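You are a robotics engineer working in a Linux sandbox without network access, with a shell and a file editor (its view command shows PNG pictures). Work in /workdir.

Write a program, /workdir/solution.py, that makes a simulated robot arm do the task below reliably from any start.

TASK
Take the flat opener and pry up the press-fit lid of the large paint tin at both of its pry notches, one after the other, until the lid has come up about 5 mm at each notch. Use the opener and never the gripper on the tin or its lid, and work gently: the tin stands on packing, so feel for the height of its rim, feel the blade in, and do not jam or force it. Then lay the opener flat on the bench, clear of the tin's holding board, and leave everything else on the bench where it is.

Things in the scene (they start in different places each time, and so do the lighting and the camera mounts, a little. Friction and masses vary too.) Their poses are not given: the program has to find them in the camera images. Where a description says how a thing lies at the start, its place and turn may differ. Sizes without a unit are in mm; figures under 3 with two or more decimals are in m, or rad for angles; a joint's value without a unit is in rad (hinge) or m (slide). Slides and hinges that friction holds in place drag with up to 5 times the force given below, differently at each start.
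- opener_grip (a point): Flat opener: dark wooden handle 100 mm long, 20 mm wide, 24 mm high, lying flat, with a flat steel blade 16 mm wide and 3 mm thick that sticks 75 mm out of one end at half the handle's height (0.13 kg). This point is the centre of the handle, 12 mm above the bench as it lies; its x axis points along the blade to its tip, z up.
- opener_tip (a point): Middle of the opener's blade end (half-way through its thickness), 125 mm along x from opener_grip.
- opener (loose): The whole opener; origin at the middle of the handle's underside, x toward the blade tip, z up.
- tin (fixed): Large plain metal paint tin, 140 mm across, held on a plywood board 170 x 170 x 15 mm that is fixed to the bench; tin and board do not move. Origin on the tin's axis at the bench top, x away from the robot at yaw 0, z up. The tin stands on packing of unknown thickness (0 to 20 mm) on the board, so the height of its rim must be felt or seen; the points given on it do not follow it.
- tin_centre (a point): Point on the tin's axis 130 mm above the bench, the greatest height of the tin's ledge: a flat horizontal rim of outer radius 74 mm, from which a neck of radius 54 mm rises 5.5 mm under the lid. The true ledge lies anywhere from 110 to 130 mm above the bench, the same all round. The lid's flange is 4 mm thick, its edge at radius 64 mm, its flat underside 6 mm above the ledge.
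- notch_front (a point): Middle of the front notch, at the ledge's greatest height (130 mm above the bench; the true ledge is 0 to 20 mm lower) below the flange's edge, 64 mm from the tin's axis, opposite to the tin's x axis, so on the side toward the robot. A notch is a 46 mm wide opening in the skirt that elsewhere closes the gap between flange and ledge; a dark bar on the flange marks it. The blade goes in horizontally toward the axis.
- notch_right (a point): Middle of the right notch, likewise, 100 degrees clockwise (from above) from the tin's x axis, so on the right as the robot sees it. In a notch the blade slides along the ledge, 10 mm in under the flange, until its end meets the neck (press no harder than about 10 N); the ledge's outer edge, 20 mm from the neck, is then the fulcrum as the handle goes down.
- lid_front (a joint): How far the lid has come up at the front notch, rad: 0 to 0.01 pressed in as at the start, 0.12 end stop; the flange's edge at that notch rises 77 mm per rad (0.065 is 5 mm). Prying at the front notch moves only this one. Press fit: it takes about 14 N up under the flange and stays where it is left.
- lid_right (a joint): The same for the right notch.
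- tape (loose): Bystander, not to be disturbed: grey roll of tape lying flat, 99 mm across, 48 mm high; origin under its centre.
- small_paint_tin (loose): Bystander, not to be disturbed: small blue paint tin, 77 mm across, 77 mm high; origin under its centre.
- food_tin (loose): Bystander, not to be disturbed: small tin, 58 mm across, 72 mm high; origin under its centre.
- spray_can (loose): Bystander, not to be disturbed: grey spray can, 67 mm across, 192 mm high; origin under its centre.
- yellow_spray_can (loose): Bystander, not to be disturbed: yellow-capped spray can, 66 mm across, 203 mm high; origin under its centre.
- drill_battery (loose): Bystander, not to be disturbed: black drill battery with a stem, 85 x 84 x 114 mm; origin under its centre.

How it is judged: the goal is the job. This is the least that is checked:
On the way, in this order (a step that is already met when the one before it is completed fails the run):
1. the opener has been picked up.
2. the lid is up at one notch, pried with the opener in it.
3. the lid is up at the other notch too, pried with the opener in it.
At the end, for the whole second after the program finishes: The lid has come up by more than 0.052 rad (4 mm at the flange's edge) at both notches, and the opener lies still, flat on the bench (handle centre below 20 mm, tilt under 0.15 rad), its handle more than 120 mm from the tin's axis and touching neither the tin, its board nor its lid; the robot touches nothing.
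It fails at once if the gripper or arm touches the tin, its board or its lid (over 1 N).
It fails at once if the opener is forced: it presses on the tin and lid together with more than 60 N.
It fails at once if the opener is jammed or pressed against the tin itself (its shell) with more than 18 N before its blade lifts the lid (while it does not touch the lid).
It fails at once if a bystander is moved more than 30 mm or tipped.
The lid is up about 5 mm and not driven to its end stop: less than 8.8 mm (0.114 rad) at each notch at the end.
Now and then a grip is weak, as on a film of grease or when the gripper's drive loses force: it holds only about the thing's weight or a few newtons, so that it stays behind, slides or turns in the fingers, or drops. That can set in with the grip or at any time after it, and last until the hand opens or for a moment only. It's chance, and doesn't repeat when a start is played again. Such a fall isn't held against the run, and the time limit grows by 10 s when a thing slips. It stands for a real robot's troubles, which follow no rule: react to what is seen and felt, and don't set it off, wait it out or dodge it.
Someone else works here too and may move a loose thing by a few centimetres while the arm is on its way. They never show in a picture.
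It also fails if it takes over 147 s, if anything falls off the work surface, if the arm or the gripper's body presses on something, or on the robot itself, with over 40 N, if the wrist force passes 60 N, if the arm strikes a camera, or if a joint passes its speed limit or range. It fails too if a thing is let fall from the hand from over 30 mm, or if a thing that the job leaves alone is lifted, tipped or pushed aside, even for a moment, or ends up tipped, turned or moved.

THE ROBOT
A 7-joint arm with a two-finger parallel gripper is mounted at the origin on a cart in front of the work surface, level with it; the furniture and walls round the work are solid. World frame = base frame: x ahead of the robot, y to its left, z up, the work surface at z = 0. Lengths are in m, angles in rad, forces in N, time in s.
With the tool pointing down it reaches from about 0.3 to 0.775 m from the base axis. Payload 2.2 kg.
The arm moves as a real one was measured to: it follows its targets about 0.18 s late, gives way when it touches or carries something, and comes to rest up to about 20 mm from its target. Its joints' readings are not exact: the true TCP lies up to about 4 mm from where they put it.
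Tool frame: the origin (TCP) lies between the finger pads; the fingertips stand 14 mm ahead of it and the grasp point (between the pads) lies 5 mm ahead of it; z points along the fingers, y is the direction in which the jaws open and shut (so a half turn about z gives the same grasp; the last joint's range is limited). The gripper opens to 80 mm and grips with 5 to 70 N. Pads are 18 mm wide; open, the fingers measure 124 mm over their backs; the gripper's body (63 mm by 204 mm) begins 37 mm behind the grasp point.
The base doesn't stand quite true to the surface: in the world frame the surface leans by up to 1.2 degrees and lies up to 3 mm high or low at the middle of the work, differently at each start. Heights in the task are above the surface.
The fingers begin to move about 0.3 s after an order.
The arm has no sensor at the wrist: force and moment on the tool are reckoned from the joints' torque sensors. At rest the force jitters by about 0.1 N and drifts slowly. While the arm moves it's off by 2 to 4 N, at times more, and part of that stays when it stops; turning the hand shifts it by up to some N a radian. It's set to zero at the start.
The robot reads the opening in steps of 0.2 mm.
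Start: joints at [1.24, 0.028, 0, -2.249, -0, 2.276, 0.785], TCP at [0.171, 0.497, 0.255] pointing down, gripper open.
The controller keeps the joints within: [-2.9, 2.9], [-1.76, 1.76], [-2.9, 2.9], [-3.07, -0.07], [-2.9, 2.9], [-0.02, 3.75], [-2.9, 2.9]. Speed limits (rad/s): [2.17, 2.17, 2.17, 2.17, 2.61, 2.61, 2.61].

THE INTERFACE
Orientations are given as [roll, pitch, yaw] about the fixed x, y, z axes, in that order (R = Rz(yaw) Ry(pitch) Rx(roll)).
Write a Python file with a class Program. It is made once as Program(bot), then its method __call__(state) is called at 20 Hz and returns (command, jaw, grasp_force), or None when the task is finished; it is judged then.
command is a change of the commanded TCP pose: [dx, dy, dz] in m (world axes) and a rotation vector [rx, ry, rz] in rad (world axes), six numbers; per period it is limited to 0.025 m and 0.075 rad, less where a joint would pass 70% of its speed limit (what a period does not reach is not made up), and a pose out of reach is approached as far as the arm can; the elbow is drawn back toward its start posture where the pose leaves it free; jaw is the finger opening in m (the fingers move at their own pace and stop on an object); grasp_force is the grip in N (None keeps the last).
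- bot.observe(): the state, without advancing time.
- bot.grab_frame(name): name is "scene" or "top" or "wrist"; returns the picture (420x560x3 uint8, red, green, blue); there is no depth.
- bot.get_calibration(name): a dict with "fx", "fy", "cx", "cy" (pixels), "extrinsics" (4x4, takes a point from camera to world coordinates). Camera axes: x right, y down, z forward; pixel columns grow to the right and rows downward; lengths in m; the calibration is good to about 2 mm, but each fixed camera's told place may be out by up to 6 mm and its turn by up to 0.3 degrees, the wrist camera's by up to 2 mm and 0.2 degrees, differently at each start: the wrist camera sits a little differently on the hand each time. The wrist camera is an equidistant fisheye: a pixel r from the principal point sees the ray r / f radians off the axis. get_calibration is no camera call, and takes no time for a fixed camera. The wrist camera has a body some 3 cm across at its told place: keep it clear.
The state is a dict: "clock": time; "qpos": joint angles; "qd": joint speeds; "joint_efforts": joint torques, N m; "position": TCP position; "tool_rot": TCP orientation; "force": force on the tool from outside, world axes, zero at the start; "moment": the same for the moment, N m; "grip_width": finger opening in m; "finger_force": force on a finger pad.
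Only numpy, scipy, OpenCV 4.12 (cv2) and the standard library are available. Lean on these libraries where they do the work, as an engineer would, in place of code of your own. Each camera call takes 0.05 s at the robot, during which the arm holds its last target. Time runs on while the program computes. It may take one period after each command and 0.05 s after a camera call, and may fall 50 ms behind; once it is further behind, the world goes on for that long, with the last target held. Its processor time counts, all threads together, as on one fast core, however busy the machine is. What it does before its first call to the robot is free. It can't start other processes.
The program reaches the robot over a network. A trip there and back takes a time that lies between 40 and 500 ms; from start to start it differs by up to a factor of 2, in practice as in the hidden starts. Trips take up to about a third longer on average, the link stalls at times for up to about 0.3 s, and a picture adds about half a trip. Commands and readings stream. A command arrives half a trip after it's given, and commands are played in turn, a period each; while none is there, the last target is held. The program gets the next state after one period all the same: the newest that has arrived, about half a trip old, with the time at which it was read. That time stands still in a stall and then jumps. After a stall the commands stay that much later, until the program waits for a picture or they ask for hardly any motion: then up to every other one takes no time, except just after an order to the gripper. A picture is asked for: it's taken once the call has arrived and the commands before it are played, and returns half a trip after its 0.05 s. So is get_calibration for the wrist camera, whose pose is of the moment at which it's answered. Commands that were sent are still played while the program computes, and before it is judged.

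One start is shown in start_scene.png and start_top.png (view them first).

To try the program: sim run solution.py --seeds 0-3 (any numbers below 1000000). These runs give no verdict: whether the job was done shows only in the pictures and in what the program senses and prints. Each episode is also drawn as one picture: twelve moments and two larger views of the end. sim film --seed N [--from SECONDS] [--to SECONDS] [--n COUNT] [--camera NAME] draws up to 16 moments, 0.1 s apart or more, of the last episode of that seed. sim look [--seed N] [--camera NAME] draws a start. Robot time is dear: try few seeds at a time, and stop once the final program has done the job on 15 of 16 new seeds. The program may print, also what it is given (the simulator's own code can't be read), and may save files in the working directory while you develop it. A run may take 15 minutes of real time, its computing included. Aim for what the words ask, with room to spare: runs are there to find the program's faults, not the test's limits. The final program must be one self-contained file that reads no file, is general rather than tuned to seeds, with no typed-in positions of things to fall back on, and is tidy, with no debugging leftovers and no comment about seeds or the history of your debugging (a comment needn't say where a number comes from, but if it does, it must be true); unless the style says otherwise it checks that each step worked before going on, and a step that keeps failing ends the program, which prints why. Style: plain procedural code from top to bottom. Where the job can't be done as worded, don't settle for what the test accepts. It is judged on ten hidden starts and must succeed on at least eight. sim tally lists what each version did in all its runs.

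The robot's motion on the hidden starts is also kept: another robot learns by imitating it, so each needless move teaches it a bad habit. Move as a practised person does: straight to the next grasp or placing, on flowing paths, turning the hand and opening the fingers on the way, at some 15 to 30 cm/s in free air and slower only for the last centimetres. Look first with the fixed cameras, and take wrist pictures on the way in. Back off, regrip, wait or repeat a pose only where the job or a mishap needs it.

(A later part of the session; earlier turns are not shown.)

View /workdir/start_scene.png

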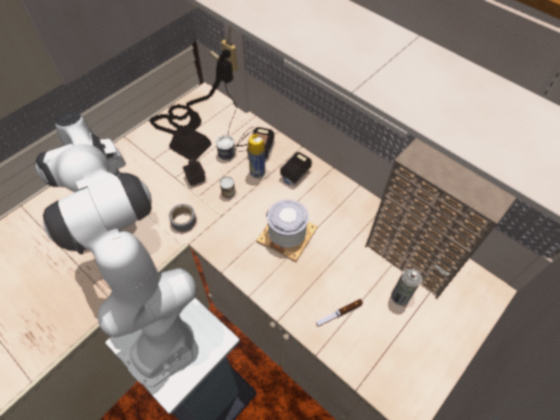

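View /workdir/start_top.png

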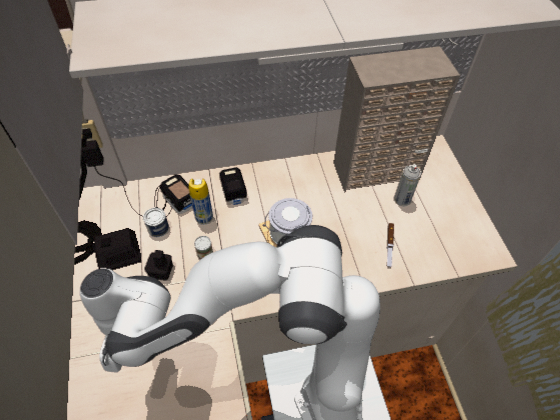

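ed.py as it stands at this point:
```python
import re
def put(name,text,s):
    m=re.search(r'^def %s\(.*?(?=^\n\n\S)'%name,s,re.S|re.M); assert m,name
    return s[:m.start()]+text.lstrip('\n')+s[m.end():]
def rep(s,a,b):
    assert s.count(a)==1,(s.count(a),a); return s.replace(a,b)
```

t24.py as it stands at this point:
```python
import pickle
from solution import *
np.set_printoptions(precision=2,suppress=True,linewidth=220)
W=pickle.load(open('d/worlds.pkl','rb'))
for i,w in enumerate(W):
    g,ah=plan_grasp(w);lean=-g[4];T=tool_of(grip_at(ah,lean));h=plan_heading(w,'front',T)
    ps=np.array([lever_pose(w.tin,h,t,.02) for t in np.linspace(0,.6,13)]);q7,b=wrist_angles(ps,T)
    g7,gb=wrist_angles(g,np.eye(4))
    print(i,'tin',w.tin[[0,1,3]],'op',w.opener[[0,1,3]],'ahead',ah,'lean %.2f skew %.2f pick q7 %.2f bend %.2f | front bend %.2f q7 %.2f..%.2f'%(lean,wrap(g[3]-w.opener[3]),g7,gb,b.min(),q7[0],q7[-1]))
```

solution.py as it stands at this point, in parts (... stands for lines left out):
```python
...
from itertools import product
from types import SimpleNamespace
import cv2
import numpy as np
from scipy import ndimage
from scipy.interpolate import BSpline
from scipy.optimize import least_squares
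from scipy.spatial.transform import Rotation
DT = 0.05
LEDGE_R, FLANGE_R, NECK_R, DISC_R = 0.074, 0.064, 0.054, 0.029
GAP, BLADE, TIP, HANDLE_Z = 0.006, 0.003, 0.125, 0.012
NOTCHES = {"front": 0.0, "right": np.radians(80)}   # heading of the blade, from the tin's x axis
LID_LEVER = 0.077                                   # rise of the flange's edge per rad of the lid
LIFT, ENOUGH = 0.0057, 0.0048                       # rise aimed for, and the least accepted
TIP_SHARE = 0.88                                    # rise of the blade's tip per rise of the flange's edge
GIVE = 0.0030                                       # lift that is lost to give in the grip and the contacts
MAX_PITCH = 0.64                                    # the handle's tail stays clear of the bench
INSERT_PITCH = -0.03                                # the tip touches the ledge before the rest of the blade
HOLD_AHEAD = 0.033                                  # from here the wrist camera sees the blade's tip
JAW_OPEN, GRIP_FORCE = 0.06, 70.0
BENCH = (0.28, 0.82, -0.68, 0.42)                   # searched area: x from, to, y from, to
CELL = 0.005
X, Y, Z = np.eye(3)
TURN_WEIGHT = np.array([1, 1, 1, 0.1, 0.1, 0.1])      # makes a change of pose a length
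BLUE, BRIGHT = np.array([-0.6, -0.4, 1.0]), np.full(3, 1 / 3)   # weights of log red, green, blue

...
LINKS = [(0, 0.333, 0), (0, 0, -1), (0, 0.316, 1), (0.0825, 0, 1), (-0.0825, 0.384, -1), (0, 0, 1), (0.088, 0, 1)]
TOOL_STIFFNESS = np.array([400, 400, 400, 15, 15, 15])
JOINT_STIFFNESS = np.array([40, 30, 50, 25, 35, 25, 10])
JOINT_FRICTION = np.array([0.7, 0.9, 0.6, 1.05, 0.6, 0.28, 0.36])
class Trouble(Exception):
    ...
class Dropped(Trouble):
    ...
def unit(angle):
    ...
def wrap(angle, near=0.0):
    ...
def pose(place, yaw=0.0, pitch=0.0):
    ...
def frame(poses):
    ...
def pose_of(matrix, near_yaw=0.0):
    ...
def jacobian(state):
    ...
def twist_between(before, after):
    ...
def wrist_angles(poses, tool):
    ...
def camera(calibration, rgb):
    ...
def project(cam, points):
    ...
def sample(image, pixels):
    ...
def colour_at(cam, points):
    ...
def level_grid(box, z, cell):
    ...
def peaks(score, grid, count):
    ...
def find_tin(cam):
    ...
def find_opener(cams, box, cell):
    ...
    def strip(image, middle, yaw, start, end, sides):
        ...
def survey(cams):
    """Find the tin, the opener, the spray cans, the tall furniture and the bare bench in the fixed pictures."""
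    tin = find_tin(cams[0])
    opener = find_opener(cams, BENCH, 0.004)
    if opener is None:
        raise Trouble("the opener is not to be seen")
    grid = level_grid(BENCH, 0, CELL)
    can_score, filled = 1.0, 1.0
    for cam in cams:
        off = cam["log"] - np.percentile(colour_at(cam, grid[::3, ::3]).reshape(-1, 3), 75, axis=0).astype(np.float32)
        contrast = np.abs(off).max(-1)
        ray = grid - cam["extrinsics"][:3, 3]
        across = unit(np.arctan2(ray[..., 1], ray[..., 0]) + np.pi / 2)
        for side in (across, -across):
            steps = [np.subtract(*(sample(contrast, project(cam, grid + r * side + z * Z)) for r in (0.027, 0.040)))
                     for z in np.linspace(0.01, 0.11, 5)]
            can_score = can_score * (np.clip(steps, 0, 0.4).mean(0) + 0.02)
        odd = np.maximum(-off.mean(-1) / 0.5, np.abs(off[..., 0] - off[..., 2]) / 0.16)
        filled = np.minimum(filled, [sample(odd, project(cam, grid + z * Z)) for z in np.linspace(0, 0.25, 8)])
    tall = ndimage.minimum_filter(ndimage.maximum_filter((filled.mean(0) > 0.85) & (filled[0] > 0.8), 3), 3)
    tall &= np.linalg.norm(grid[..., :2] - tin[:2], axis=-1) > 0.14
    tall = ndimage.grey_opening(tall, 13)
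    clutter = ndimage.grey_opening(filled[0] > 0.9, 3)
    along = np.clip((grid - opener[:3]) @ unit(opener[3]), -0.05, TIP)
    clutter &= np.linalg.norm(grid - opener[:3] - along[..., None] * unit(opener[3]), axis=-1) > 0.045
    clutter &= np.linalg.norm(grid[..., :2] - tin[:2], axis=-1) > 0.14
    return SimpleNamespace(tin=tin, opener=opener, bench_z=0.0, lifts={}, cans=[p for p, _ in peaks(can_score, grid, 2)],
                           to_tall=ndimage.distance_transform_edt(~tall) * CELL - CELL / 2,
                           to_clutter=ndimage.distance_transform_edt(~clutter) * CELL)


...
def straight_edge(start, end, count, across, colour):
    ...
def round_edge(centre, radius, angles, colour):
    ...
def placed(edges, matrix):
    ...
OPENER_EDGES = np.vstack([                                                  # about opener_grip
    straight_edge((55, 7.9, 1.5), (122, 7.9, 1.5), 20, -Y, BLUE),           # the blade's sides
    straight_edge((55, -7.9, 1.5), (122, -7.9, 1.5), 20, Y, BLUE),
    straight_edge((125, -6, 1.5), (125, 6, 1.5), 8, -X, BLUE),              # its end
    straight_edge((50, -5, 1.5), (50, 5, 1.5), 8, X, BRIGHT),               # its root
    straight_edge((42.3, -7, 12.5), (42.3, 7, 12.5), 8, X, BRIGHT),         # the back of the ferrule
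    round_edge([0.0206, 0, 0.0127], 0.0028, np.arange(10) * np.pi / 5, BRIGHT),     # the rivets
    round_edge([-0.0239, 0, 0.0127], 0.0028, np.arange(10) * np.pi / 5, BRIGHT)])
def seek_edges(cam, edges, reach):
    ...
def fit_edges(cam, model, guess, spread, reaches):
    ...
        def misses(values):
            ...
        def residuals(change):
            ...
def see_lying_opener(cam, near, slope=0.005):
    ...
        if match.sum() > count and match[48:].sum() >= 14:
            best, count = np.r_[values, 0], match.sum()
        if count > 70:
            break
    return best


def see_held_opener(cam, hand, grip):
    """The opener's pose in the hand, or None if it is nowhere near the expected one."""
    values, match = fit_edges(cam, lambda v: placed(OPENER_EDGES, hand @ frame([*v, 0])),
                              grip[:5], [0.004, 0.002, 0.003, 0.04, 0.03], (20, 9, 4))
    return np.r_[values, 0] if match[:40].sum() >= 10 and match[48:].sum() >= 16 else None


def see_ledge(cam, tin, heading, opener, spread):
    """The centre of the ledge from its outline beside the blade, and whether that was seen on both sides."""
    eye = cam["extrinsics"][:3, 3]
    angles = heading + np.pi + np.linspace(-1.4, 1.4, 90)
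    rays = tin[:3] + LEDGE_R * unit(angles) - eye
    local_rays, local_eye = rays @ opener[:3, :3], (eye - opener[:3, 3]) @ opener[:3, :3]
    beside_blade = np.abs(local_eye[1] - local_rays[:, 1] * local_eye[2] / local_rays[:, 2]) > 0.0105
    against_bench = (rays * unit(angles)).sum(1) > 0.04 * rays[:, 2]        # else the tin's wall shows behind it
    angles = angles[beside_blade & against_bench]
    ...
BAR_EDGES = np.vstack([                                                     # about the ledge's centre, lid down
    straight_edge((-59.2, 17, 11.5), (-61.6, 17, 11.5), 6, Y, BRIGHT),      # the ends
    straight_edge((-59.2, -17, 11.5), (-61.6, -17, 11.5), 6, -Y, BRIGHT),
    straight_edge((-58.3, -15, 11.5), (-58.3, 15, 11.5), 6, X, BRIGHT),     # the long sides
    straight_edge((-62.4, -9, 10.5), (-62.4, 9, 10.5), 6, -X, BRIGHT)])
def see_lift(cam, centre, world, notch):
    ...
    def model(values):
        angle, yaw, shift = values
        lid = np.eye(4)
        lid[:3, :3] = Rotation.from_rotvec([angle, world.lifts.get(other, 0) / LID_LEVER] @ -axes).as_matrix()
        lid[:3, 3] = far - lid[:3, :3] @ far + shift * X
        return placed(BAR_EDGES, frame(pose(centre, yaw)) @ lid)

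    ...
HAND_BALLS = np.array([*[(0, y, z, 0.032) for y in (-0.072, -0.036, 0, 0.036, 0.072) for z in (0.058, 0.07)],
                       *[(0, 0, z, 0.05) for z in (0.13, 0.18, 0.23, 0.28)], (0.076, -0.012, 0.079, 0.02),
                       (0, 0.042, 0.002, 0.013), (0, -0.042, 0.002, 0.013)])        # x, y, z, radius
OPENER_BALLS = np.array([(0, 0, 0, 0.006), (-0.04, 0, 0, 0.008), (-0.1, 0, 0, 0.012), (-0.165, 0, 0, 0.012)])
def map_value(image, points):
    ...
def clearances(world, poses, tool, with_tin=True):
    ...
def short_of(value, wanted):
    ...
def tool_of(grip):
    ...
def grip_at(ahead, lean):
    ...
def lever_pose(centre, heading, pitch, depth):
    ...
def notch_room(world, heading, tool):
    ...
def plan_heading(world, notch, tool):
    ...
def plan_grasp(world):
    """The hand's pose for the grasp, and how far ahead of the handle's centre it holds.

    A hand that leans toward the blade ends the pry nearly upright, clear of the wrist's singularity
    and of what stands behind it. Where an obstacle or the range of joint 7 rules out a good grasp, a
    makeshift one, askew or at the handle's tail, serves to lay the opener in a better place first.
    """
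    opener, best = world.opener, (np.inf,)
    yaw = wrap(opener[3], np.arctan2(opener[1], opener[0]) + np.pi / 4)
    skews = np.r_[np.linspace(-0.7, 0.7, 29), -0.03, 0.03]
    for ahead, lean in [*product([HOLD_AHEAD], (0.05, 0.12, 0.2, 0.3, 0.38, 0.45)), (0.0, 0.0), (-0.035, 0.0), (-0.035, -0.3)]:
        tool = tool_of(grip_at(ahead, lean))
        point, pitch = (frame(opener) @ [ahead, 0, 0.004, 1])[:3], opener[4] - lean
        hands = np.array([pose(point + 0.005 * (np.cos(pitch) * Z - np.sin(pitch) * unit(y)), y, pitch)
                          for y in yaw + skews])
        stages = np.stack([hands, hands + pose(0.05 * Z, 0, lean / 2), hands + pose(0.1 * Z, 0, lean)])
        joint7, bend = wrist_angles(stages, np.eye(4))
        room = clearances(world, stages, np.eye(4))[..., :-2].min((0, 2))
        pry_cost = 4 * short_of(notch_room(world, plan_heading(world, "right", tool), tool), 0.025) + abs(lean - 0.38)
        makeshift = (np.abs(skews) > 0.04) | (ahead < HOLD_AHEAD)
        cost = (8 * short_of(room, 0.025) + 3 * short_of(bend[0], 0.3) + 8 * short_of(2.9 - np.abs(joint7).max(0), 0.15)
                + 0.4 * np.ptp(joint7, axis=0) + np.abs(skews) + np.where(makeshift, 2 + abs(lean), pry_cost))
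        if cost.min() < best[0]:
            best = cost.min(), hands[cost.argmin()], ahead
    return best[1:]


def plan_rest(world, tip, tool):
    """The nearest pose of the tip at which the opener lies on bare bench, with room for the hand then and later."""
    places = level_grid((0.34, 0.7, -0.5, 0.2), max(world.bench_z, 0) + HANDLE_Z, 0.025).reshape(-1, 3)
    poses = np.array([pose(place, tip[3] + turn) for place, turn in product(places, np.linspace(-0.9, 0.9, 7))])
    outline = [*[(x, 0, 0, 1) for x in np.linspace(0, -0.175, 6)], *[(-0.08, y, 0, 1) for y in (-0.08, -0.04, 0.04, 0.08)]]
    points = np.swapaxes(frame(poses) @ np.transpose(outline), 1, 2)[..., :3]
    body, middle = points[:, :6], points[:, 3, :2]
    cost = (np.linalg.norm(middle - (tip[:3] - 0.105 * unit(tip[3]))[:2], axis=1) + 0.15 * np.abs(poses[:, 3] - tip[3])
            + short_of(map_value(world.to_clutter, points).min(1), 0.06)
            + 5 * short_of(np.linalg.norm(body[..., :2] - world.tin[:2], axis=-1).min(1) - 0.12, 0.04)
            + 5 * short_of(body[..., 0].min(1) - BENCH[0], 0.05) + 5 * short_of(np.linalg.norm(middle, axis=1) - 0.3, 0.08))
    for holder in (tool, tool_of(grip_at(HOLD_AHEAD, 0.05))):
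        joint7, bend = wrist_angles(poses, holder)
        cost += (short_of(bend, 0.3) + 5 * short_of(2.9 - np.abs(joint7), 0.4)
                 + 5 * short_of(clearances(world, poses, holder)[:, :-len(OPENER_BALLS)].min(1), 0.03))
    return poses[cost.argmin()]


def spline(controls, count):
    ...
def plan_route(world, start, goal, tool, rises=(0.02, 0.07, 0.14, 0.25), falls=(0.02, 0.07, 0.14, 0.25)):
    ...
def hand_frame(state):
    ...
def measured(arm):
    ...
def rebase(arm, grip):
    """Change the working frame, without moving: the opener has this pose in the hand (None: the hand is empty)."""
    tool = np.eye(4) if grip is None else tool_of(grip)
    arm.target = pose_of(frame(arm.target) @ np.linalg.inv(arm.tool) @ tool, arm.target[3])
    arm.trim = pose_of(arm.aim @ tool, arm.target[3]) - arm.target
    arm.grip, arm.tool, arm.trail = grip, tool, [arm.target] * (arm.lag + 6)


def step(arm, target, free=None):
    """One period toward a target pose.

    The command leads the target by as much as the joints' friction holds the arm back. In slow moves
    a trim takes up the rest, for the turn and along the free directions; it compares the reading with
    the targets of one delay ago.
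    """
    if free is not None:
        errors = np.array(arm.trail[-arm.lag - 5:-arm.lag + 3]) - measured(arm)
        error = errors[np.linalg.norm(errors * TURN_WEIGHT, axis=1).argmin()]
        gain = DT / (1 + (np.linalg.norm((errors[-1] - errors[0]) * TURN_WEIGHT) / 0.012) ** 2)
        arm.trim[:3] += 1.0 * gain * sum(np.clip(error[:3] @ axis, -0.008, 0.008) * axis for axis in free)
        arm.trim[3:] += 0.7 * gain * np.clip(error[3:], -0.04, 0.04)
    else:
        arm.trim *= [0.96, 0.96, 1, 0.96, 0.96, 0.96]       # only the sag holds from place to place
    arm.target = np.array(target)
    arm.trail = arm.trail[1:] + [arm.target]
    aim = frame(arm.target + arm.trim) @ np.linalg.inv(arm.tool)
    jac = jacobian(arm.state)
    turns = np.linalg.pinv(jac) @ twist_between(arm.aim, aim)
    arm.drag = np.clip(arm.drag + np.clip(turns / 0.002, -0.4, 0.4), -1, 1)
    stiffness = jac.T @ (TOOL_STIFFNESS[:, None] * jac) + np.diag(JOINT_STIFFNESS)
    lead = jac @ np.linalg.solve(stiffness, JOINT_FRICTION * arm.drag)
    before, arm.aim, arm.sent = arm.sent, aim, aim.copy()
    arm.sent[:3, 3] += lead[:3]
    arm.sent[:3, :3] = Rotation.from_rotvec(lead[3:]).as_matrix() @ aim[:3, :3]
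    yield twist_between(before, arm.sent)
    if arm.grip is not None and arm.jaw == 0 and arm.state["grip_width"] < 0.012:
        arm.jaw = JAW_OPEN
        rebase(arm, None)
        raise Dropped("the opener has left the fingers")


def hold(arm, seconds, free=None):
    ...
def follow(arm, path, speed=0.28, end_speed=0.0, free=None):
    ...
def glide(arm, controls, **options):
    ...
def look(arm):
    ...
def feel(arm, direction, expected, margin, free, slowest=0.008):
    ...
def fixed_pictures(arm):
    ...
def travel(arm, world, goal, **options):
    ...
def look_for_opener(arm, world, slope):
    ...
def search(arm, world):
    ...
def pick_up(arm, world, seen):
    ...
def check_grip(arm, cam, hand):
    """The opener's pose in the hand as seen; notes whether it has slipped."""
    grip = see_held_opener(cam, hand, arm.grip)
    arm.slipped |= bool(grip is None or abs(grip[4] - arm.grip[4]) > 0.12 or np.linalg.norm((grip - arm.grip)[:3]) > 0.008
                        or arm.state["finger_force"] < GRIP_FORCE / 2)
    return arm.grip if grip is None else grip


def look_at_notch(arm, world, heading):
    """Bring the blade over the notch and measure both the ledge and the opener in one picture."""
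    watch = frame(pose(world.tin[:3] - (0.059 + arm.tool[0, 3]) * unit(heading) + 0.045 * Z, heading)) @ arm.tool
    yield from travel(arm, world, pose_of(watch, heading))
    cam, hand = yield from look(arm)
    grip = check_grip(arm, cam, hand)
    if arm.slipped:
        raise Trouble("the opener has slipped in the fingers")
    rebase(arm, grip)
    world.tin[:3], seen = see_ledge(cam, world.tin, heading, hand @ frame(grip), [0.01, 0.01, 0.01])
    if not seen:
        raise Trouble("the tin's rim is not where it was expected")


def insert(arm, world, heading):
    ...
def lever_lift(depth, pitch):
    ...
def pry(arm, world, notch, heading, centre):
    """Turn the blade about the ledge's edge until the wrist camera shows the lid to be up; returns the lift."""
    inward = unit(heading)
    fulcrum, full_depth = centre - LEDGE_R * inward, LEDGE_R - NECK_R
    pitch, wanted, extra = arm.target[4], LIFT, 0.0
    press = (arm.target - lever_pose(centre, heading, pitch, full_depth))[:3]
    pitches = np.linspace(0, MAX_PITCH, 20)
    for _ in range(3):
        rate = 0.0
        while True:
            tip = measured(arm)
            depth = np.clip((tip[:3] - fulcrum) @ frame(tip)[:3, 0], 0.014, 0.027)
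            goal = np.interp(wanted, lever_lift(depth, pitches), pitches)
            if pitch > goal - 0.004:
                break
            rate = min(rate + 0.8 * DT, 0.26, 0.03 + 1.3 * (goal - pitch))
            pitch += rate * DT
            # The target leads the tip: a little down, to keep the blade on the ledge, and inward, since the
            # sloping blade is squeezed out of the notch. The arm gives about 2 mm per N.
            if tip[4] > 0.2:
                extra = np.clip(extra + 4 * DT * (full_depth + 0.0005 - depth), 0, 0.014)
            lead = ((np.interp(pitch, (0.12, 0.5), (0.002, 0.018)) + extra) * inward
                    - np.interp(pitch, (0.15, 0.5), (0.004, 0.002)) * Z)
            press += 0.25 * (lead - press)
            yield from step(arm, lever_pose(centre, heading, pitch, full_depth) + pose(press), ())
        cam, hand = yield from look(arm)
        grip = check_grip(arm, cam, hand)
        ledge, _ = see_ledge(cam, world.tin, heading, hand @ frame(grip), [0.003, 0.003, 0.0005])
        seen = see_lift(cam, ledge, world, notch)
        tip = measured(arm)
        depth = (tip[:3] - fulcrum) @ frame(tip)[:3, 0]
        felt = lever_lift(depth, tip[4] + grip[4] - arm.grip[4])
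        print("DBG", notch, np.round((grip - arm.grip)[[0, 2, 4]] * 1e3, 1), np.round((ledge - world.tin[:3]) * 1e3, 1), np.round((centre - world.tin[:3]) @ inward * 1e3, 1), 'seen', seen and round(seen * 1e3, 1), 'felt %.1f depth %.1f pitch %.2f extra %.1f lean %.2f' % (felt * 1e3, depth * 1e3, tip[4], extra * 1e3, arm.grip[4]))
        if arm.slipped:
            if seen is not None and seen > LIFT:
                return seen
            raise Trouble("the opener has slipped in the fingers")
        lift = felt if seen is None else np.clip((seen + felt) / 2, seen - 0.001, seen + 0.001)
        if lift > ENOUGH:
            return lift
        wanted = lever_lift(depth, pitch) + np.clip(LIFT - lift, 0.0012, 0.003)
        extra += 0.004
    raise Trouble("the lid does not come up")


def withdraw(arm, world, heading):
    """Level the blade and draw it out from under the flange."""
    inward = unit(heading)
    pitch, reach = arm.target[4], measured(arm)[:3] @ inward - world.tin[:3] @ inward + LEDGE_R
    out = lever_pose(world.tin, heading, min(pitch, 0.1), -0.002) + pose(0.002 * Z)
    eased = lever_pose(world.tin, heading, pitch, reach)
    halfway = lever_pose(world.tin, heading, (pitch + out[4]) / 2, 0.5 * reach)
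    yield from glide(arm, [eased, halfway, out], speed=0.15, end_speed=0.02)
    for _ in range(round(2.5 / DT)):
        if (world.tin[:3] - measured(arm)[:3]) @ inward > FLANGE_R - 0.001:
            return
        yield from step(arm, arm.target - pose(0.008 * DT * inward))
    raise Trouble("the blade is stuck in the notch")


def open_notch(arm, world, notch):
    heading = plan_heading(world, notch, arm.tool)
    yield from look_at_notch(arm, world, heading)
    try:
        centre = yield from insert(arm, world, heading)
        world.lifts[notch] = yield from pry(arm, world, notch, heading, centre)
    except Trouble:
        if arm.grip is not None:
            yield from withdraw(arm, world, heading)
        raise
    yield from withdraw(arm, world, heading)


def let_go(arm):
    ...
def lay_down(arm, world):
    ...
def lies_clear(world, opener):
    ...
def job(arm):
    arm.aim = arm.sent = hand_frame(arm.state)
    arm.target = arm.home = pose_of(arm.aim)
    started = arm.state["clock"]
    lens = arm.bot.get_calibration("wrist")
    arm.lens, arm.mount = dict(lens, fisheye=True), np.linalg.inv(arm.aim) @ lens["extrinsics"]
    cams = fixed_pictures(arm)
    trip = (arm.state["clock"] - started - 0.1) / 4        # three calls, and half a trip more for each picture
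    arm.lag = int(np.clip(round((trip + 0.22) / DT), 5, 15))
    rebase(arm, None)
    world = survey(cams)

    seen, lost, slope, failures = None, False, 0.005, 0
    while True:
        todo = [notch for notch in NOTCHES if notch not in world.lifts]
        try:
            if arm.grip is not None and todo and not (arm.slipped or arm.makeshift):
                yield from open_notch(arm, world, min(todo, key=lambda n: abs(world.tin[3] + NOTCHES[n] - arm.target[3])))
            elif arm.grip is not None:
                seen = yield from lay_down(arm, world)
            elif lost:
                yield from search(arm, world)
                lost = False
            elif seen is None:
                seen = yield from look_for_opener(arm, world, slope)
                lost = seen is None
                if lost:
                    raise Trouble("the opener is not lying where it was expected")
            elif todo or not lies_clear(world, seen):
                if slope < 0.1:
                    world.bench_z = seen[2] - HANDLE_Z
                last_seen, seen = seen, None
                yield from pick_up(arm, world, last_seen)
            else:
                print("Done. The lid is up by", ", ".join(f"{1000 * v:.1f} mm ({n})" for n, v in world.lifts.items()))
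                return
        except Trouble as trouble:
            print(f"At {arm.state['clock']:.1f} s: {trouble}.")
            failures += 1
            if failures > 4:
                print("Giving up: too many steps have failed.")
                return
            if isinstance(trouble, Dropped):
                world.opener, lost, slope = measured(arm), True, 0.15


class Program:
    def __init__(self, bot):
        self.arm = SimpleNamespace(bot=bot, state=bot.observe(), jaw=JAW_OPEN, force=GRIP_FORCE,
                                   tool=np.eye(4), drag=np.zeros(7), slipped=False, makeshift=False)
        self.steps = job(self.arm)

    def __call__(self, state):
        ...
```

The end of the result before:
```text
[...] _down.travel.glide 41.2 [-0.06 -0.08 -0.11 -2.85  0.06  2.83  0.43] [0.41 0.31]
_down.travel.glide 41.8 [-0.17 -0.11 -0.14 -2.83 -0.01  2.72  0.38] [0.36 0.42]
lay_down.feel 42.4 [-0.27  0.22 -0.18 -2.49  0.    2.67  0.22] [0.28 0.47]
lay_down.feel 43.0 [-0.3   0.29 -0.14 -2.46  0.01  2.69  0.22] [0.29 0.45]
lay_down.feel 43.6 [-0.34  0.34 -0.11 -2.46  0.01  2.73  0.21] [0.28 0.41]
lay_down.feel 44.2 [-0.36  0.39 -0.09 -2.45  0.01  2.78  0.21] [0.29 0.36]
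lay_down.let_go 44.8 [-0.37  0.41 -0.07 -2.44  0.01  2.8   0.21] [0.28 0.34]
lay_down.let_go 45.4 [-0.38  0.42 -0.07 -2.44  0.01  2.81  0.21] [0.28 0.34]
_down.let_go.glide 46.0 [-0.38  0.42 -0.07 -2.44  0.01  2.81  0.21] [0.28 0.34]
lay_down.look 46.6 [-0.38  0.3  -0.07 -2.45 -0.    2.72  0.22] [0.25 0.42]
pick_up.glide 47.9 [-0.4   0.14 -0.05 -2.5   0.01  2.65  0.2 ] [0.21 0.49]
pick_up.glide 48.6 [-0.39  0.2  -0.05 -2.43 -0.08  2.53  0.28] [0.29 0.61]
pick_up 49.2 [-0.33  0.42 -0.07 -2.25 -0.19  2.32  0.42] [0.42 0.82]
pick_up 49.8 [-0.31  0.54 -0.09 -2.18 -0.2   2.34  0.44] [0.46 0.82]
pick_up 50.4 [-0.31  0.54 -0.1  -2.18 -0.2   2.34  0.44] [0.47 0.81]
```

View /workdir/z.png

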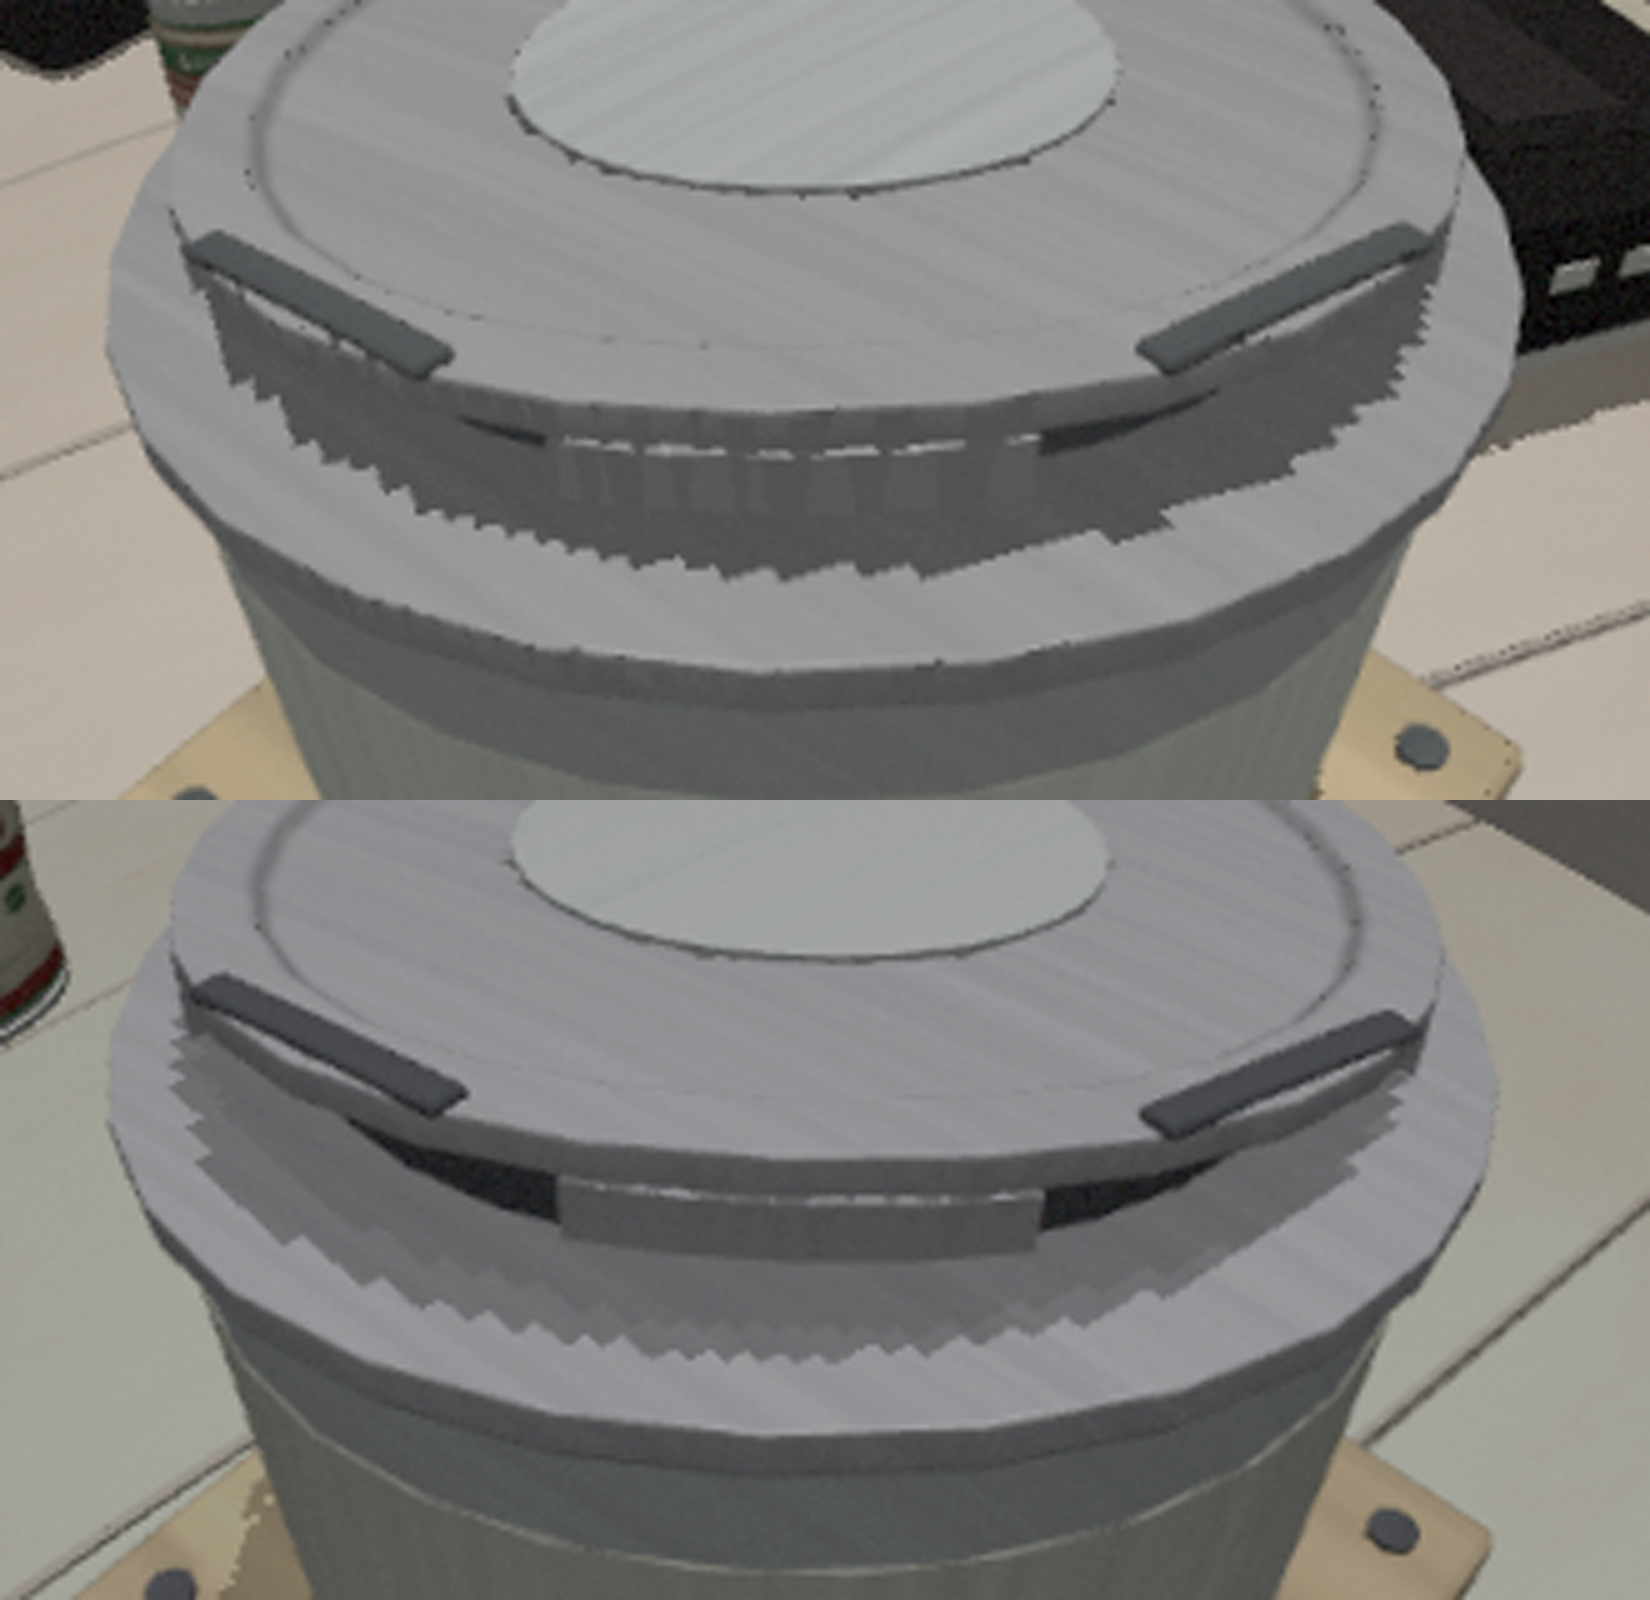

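```bash
cd /workdir && cat > truth.py <<'E'
import pickle,sys
from solution import *
np.set_printoptions(precision=1,suppress=True,linewidth=220)
def truth(p,draw=False):
    cam=camera(p['cal'],p['im']);yaw=p['tin'][3];eye=cam['extrinsics'][:3,3]
    h=np.arctan2(*(p['tin'][:2]-eye[:2])[::-1])
    def rim(v):
        a=round_edge(v[:3],LEDGE_R-.0003,h+np.pi+np.linspace(-1.0,1.0,50),BRIGHT)
        b=round_edge(v[:3],LEDGE_R-.0003,h+np.pi+np.r_[np.linspace(1.15,1.6,12),-np.linspace(1.15,1.6,12)],BLUE)
        return np.vstack([a,b])
    best=None
    for d in product((-.003,0,.003),(-.003,0,.003)):
        c,m=fit_edges(cam,rim,p['tin'][:3]+[*d,0],[.005]*3,(16,7,4))
        if best is None or m.sum()>best[1].sum(): best=c,m
    c,m=best
    def lidm(lf,lr,y):
        pts=np.array([-FLANGE_R*unit(y),-FLANGE_R*unit(y+1.396),FLANGE_R*unit(y+.698)])+GAP*Z
        n=np.linalg.solve(np.c_[pts[:,:2],np.ones(3)],[lf,lr,0])
        M=np.eye(4);M[:3,:3]=Rotation.from_rotvec([n[1],-n[0],0]).as_matrix();M[:3,3]=c+pts[2]-M[:3,:3]@pts[2];return M
    def bars(v):
        M=lidm(*v);e=BAR_EDGES.copy();e[18:,2]=.0100;e[18:,0]=-.0620
        return np.vstack([placed(e,M@frame(pose([0,0,0],v[2]+a))) for a in (0,1.396)])
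    G=list(product(np.arange(0,.0101,.001),np.arange(0,.0101,.001),yaw+np.linspace(-.1,.1,11)))
    E=np.array([bars(g) for g in G]);o,i=(colour_at(cam,E[...,:3]+d*E[...,6:9]).mean(-1) for d in (.001,-.001))
    v,m2=fit_edges(cam,bars,G[np.clip(o-i,0,.2).sum(1).argmax()],[.003,.003,.05],(5,3))
    im=cv2.resize((255*(p['im']/255.)**.7).astype('u1'),None,fx=3,fy=3,interpolation=cv2.INTER_CUBIC)
    fl=placed(round_edge(.010*Z,FLANGE_R-.0002,h+np.pi+np.linspace(-1.5,1.5,30),BRIGHT),lidm(*v))
    for q in project(cam,np.vstack([rim(c),bars(v),fl])[:,:3]): cv2.circle(im,tuple((q*3+1).round().astype(int)),1,(255,0,0),-1)
    return v[:2]*1e3,(c-p['tin'][:3])*1e3,m.sum(),m2.sum(),im[:510,350:1300]
if __name__=='__main__':
    ims=[]
    for s in sys.argv[1:]:
        p=pickle.load(open('d/s%s.pkl'%s,'rb'))[1][-1]
        if p['tag']!='after': print(s,'none');continue
        r=truth(p);print(s,'TRUTH front,right',*r[:4]);ims.append(r[4])
    if len(ims)%2: ims.append(0*ims[0])
    cv2.imwrite('z.png',np.vstack([np.hstack(ims[i:i+2]) for i in range(0,len(ims),2)])[...,::-1])
E
python3 truth.py 3 6
cat > t26.py <<'E'
import pickle,sys
from solution import *
np.set_printoptions(precision=1,suppress=True,linewidth=220)
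for s in sys.argv[1:]:
  L,P=pickle.load(open('d/s%s.pkl'%s,'rb'))
  for i,l in enumerate(L):
    if 'look_at_notch.look' in l['tag']: base=l
    if 'pry.look' in L[i-1]['tag'] and 'look' not in l['tag']:
        J=jacobian(l);S=J.T@(TOOL_STIFFNESS[:,None]*J)+np.diag(JOINT_STIFFNESS);C=J@np.linalg.solve(S,J.T)
        h=l['target'][3];R=np.array([unit(h),unit(h+np.pi/2),Z]);H=hand_frame(l)
        aim=frame(L[i-1]['target']+L[i-1]['trim'])@np.linalg.inv(np.linalg.inv(H)@frame(l['meas']))
        w=-np.linalg.solve(C,twist_between(H,aim));ful=l['tin'][:3]-LEDGE_R*unit(h)
        F=l['force']-base['force'];M=l['moment']-base['moment']
        print(s,'h %.2f'%h,'model F',R@w[:3],'couple %.2f'%(R@(w[3:]+np.cross(H[:3,3]-ful,w[:3])))[1],' read',R@F,'%.2f'%(R@(M+np.cross(H[:3,3]+.21*H[:3,2]-ful,F)))[1],'K col x',R@np.linalg.inv(C)[:3,:3]@R[0]/100,'bend %.2f'%(np.pi-l['qpos'][5]))
E
python3 t26.py 2 3 4 5 6
```

View /workdir/z.png

```text
3 TRUTH front,right [4.  5.2] [-1.9  4.8 -2.3] 62 41
6 TRUTH front,right [9.5 7.2] [ 2.1  7.7 -7.3] 51 31
2 h 0.81 model F [-8.7  2.5  5.8] couple 1.52  read [-7.9  3.7  9.2] 1.06 K col x [ 6.1 -1.3 -0.5] bend 0.35
2 h 0.81 model F [-12.7   2.7   6.4] couple 1.16  read [-11.6   2.5   9.5] 1.15 K col x [ 6.1 -0.2 -1.4] bend 0.41
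2 h -0.59 model F [-4.8 28.4 72. ] couple 31.77  read [-17.3  -1.2   9.6] 0.57 K col x [8.1 2.8 3.4] bend 0.19
3 h 1.85 model F [-8.3 -0.5  0.2] couple 0.69  read [-7.7 -1.6  6.2] 0.99 K col x [6.8 3.4 0.3] bend 0.96
3 h 0.45 model F [-4.7 -0.2  7.7] couple 5.19  read [-8.4  3.8 11. ] 1.04 K col x [41.8 -5.3  9. ] bend -0.01
4 h -0.47 model F [-8.   0.8  4.7] couple -0.49  read [-6.3  2.3  5.3] 0.65 K col x [ 7.9  1.4 -0.6] bend 0.37
4 h -0.47 model F [-8.4  1.1  4.3] couple -0.70  read [-8.9  0.6  8. ] 0.69 K col x [ 9.   1.2 -0.5] bend 0.27
4 h 0.93 model F [-4.4  3.9  3.5] couple -0.09  read [-0.5 -1.8  2. ] 0.30 K col x [ 6.  -1.7 -0.3] bend 0.57
5 h 1.31 model F [-8.9  2.4  4.3] couple 0.71  read [-11.   -2.2   6.7] 0.66 K col x [ 5.2 -0.6 -0.3] bend 0.61
5 h 1.31 model F [-12.6   3.2   4.7] couple 1.15  read [-17.1   0.8   7. ] 0.94 K col x [ 5.2 -0.4 -0.4] bend 0.60
5 h 1.31 model F [-13.4   3.2   4.9] couple 1.23  read [-18.8   2.3   7. ] 1.04 K col x [ 5.2 -0.4 -0.4] bend 0.60
5 h 1.31 model F [-5.5  1.7  4.6] couple 0.37  read [-3.4  0.9  6.8] 0.47 K col x [ 5.2 -0.6 -0.3] bend 0.60
5 h 1.31 model F [-5.8  1.7  5. ] couple 0.81  read [-4.6  0.9  8.1] 0.74 K col x [ 5.2 -0.6 -0.3] bend 0.60
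5 h -0.09 model F [-19.7   2.    8.9] couple -1.07  read [-17.4  -0.9  11.7] 1.26 K col x [12.4 -3.7 -1.8] bend 0.02
5 h -0.09 model F [-22.2   3.5   7.5] couple -0.28  read [-20.7  -0.4  13.4] 2.04 K col x [12.4 -4.6 -4.2] bend -0.19
6 h 1.51 model F [-11.1   0.5  -0.6] couple 0.99  read [-9.5 -2.5  7.3] 1.50 K col x [6.2 2.1 0.1] bend 0.88
6 h 1.51 model F [-14.3   0.6  -0.8] couple 1.08  read [-13.   -1.6   8.1] 1.63 K col x [6.3 2.2 0.1] bend 0.90
6 h 0.11 model F [-9.8 -9.8 12. ] couple 8.04  read [-16.6   2.3   8.5] 1.69 K col x [ 9.8 -3.8  1.4] bend 0.21
6 h 0.11 model F [-5.8  0.4  5.3] couple 0.66  read [-4.4  3.8 10. ] 0.92 K col x [ 8.1 -0.6 -1.3] bend 0.41
```

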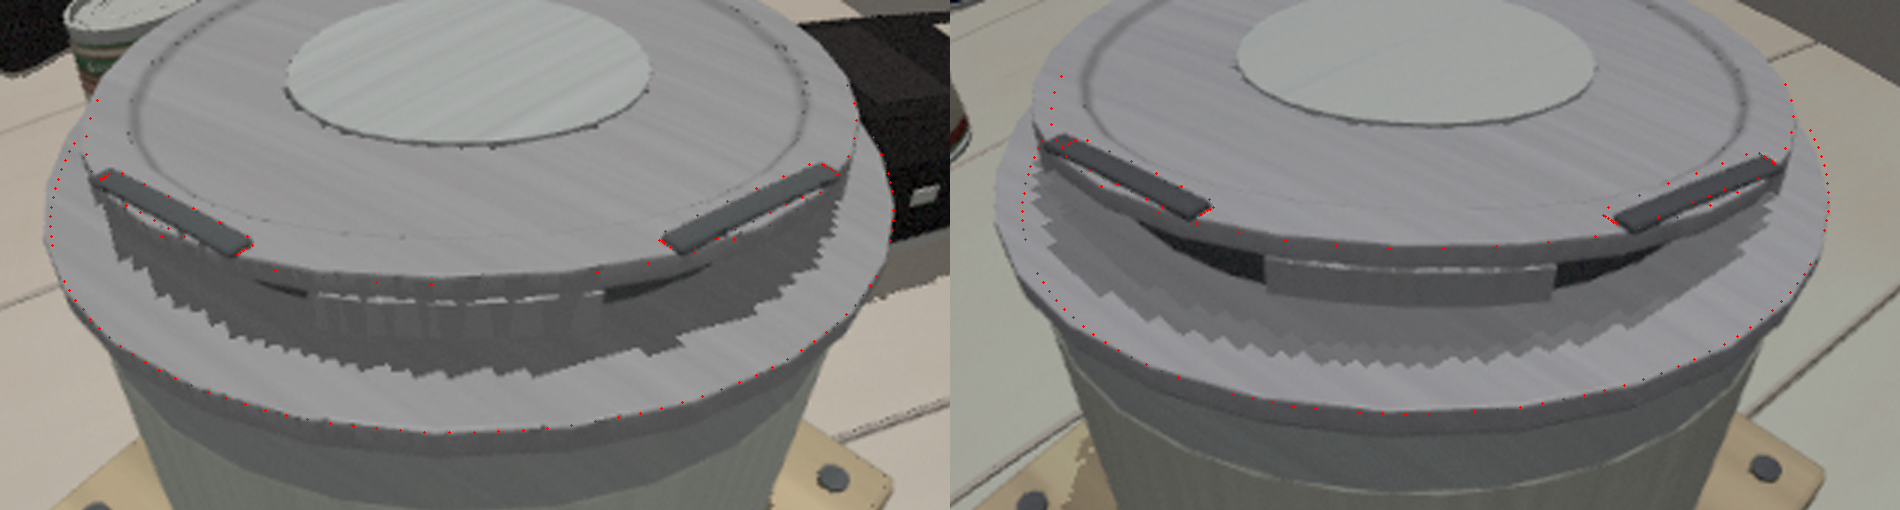

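```bash
cd /workdir && cat > e2.py <<'E'
from ed import *
s=open('solution.py').read()
a=s.index("            # The target leads the tip: a little");b=s.index("        cam, hand = yield from look(arm)\n        grip = check_grip(arm, cam, hand)\n        ledge")
s=s[:a]+'''            # Once it bears the lid, the sloping blade is squeezed out of the notch: push it in, the more if it yields.
            if tip[4] > 0.2:
                extra = np.clip(extra + 2000 * DT * (full_depth + 0.0005 - depth), -4, 7)
            bearing = np.clip((lever_lift(full_depth, pitch) + GIVE - world.reached[notch]) / 0.002, 0, 1)
            arm.push = (1 + bearing * max(np.interp(pitch, (0.15, 0.5), (1, 9)) + extra, 0)) * inward - 2 * Z
            press *= 0.75
            yield from step(arm, lever_pose(centre, heading, pitch, full_depth) + pose(press), ())
'''+s[b:]
s=rep(s,"        extra += 0.004\n","        extra += 2\n")
s=rep(s,"extra * 1e3, arm","extra, arm")
s=rep(s,"""        if arm.slipped:
            if seen is not None and seen > LIFT:
                return seen
            raise Trouble("the opener has slipped in the fingers")
        lift = felt if seen is None else np.clip((seen + felt) / 2, seen - 0.001, seen + 0.001)
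        if lift > ENOUGH:
            return lift
""","""        lift = felt if seen is None else np.clip((seen + felt) / 2, seen - 0.001, seen + 0.001)
        world.reached[notch] = lift = max(lift, 0)
        if lift > ENOUGH and (seen is not None or not arm.slipped):
            return
        if arm.slipped:
            raise Trouble("the opener has slipped in the fingers")
""")
s=rep(s,"to be up; returns the lift.","to be up.")
s=s.replace("world.reached","world.lifts")
s=rep(s,"world.lifts[notch] = yield from pry(arm, world, notch, heading, centre)","yield from pry(arm, world, notch, heading, centre)\n        world.todo.remove(notch)")
s=rep(s,"world.lifts.get(other, 0)","world.lifts[other]")
s=rep(s,"bench_z=0.0, lifts={}, cans=[p for p, _ in peaks(can_score, grid, 2)],","cans=[place for place, _ in peaks(can_score, grid, 2)],\n                           bench_z=0.0, todo=list(NOTCHES), lifts=dict.fromkeys(NOTCHES, 0.0),")
s=rep(s,"        todo = [notch for notch in NOTCHES if notch not in world.lifts]\n","")
s=rep(s,"    seen, lost, slope, failures = None, False, 0.005, 0","    todo, seen, lost, slope, failures = world.todo, None, False, 0.005, 0")
s=rep(s,"    arm.grip, arm.tool, arm.trail = grip, tool, [arm.target] * (arm.lag + 6)","    arm.grip, arm.tool, arm.push, arm.trail = grip, tool, 0 * Z, [arm.target] * (arm.lag + 6)")
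s=rep(s,"    lead = jac @ np.linalg.solve(stiffness, JOINT_FRICTION * arm.drag)","    arm.load += 0.25 * (arm.push - arm.load)\n    lead = jac @ np.linalg.solve(stiffness, JOINT_FRICTION * arm.drag + arm.load @ jac[:3])")
s=rep(s,"""holds the arm back. In slow moves
    a trim takes up the rest, for the turn and along the free directions; it compares the reading with
    the targets of one delay ago.""","""holds the arm back, and by as much
    as it takes to exert the force arm.push. In slow moves a trim takes up the rest, for the turn and
    along the free directions; it compares the reading with the targets of one delay ago.""")
s=rep(s,"drag=np.zeros(7),","drag=np.zeros(7), load=np.zeros(3),")
s=rep(s,'''from under the flange."""
    inward = unit(heading)
''','''from under the flange."""
    inward, arm.push = unit(heading), 0 * Z
''')
s=rep(s,"""        pry_cost = 4 * short_of(notch_room(world, plan_heading(world, "right", tool), tool), 0.025) + abs(lean - 0.38)
""","""        room_to_pry = notch_room(world, plan_heading(world, "right", tool), tool)
        pry_cost = min(short_of(room_to_pry, 0.025), 2.5) + 4 * abs(lean - 0.38)
""")
s=rep(s,"""3 * short_of(bend[0], 0.3) + 8""","short_of(bend[0], 0.2) + 8")
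s=rep(s,"""0.4 * np.ptp(joint7, axis=0) + np.abs(skews) + np.where(makeshift, 2 + abs(lean), pry_cost))""","""0.2 * np.ptp(joint7, axis=0) + 2 * np.abs(skews) + np.where(makeshift, 3 + abs(lean), pry_cost))""")
s=rep(s,"for holder in (tool, tool_of(grip_at(HOLD_AHEAD, 0.05))):","for holder in (tool, tool_of(grip_at(HOLD_AHEAD, 0.0)), tool_of(grip_at(HOLD_AHEAD, LEAN))):")
s=rep(s,"abs(lean - 0.38)","abs(lean - LEAN)")
s=rep(s,"0.3, 0.38, 0.45)","0.3, LEAN, 0.45)")
s=rep(s,"JAW_OPEN, GRIP_FORCE =","LEAN = 0.38                                         # of the hand toward the blade, where there is room\nJAW_OPEN, GRIP_FORCE =")
s=put('see_held_opener','''
def see_held_opener(cam, hand, grip):
    """The opener's pose in the hand, or None if it is nowhere near the expected one."""
    for turn in (0, 0.12, -0.12):
        guess = pose_of(frame(pose(-0.005 * Z, 0, turn)) @ frame(grip + pose(0.005 * Z)))
        values, match = fit_edges(cam, lambda v: placed(OPENER_EDGES, hand @ frame([*v, 0])),
                                  guess[:5], [0.004, 0.002, 0.003, 0.04, 0.03], (20, 9, 4))
        if match[:40].sum() >= 10 and match[48:].sum() >= 16:
            return np.r_[values, 0]
    return None
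''',s)
open('solution.py','w').write(s)
t=open('truth.py').read()
t=t.replace("product((-.003,0,.003),(-.003,0,.003))","product((-.006,-.003,0,.003,.006),repeat=2)").replace("[.005]*3,(16,7,4)","[.005,.005,.003],(9,5,3)")
t=t.replace("return np.vstack([a,b])","return np.vstack([a,b,b])")
open('truth.py','w').write(t)
E
python3 e2.py; python3 t24.py | cut -c1-200 | awk '{$2=$3=$4=$5="";print}' | grep -v "lean 0.38"; python3 truth.py 3 6
```

View /workdir/z.png

```text
0     -0.59] op [ 0.49 -0.42 2.77] ahead 0.033 lean 0.05 skew 0.00 pick q7 -2.74 bend 0.44 | front bend 0.15 q7 1.36..3.34
1     -0.31] op [ 0.59 -0.26 -1.56] ahead 0.033 lean 0.20 skew 0.00 pick q7 1.68 bend 0.78 | front bend 0.14 q7 1.16..3.19
9     op [ 0.6 -0.27 -1.74] ahead 0.033 lean 0.12 skew 0.03 pick q7 1.87 bend 0.70 | front bend 0.06 q7 0.55..-2.15
10     -0.35] op [ 0.43 -0.4 -0.25] ahead 0.033 lean 0.20 skew 0.00 pick q7 0.41 bend 0.81 | front bend 0.19 q7 1.29..2.95
15     -0.19] op [ 0.53 -0.23 3.62] ahead 0.033 lean 0.05 skew 0.25 pick q7 2.63 bend 0.38 | front bend 0.11 q7 1.14..3.45
16     0.11] op [ 0.4 -0.32 0.97] ahead 0.033 lean 0.45 skew 0.00 pick q7 0.03 bend 0.59 | front bend 0.26 q7 0.58..0.34
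22     -0.17] op [ 0.6 -0.21 3.37] ahead -0.035 lean -0.00 skew -0.15 pick q7 -2.75 bend 0.62 | front bend 0.07 q7 1.04..3.66
26     op [ 0.52 -0.42 3.04] ahead 0.033 lean 0.05 skew -0.25 pick q7 -2.75 bend 0.48 | front bend 0.10 q7 0.38..-1.86
28     -0.31] op [ 0.49 -0.41 2.83] ahead 0.033 lean 0.05 skew -0.03 pick q7 -2.77 bend 0.43 | front bend 0.13 q7 1.18..3.36
29     -0.09] op [ 0.57 -0.44 2.59] ahead -0.035 lean -0.00 skew -0.40 pick q7 -2.05 bend 0.88 | front bend 0.05 q7 1.08..3.84
3 TRUTH front,right [4.5 4.2] [-2.9  4.3 -1.2] 86 46
6 TRUTH front,right [8.8 6.6] [ 3.4  8.2 -8.6] 68 36
```

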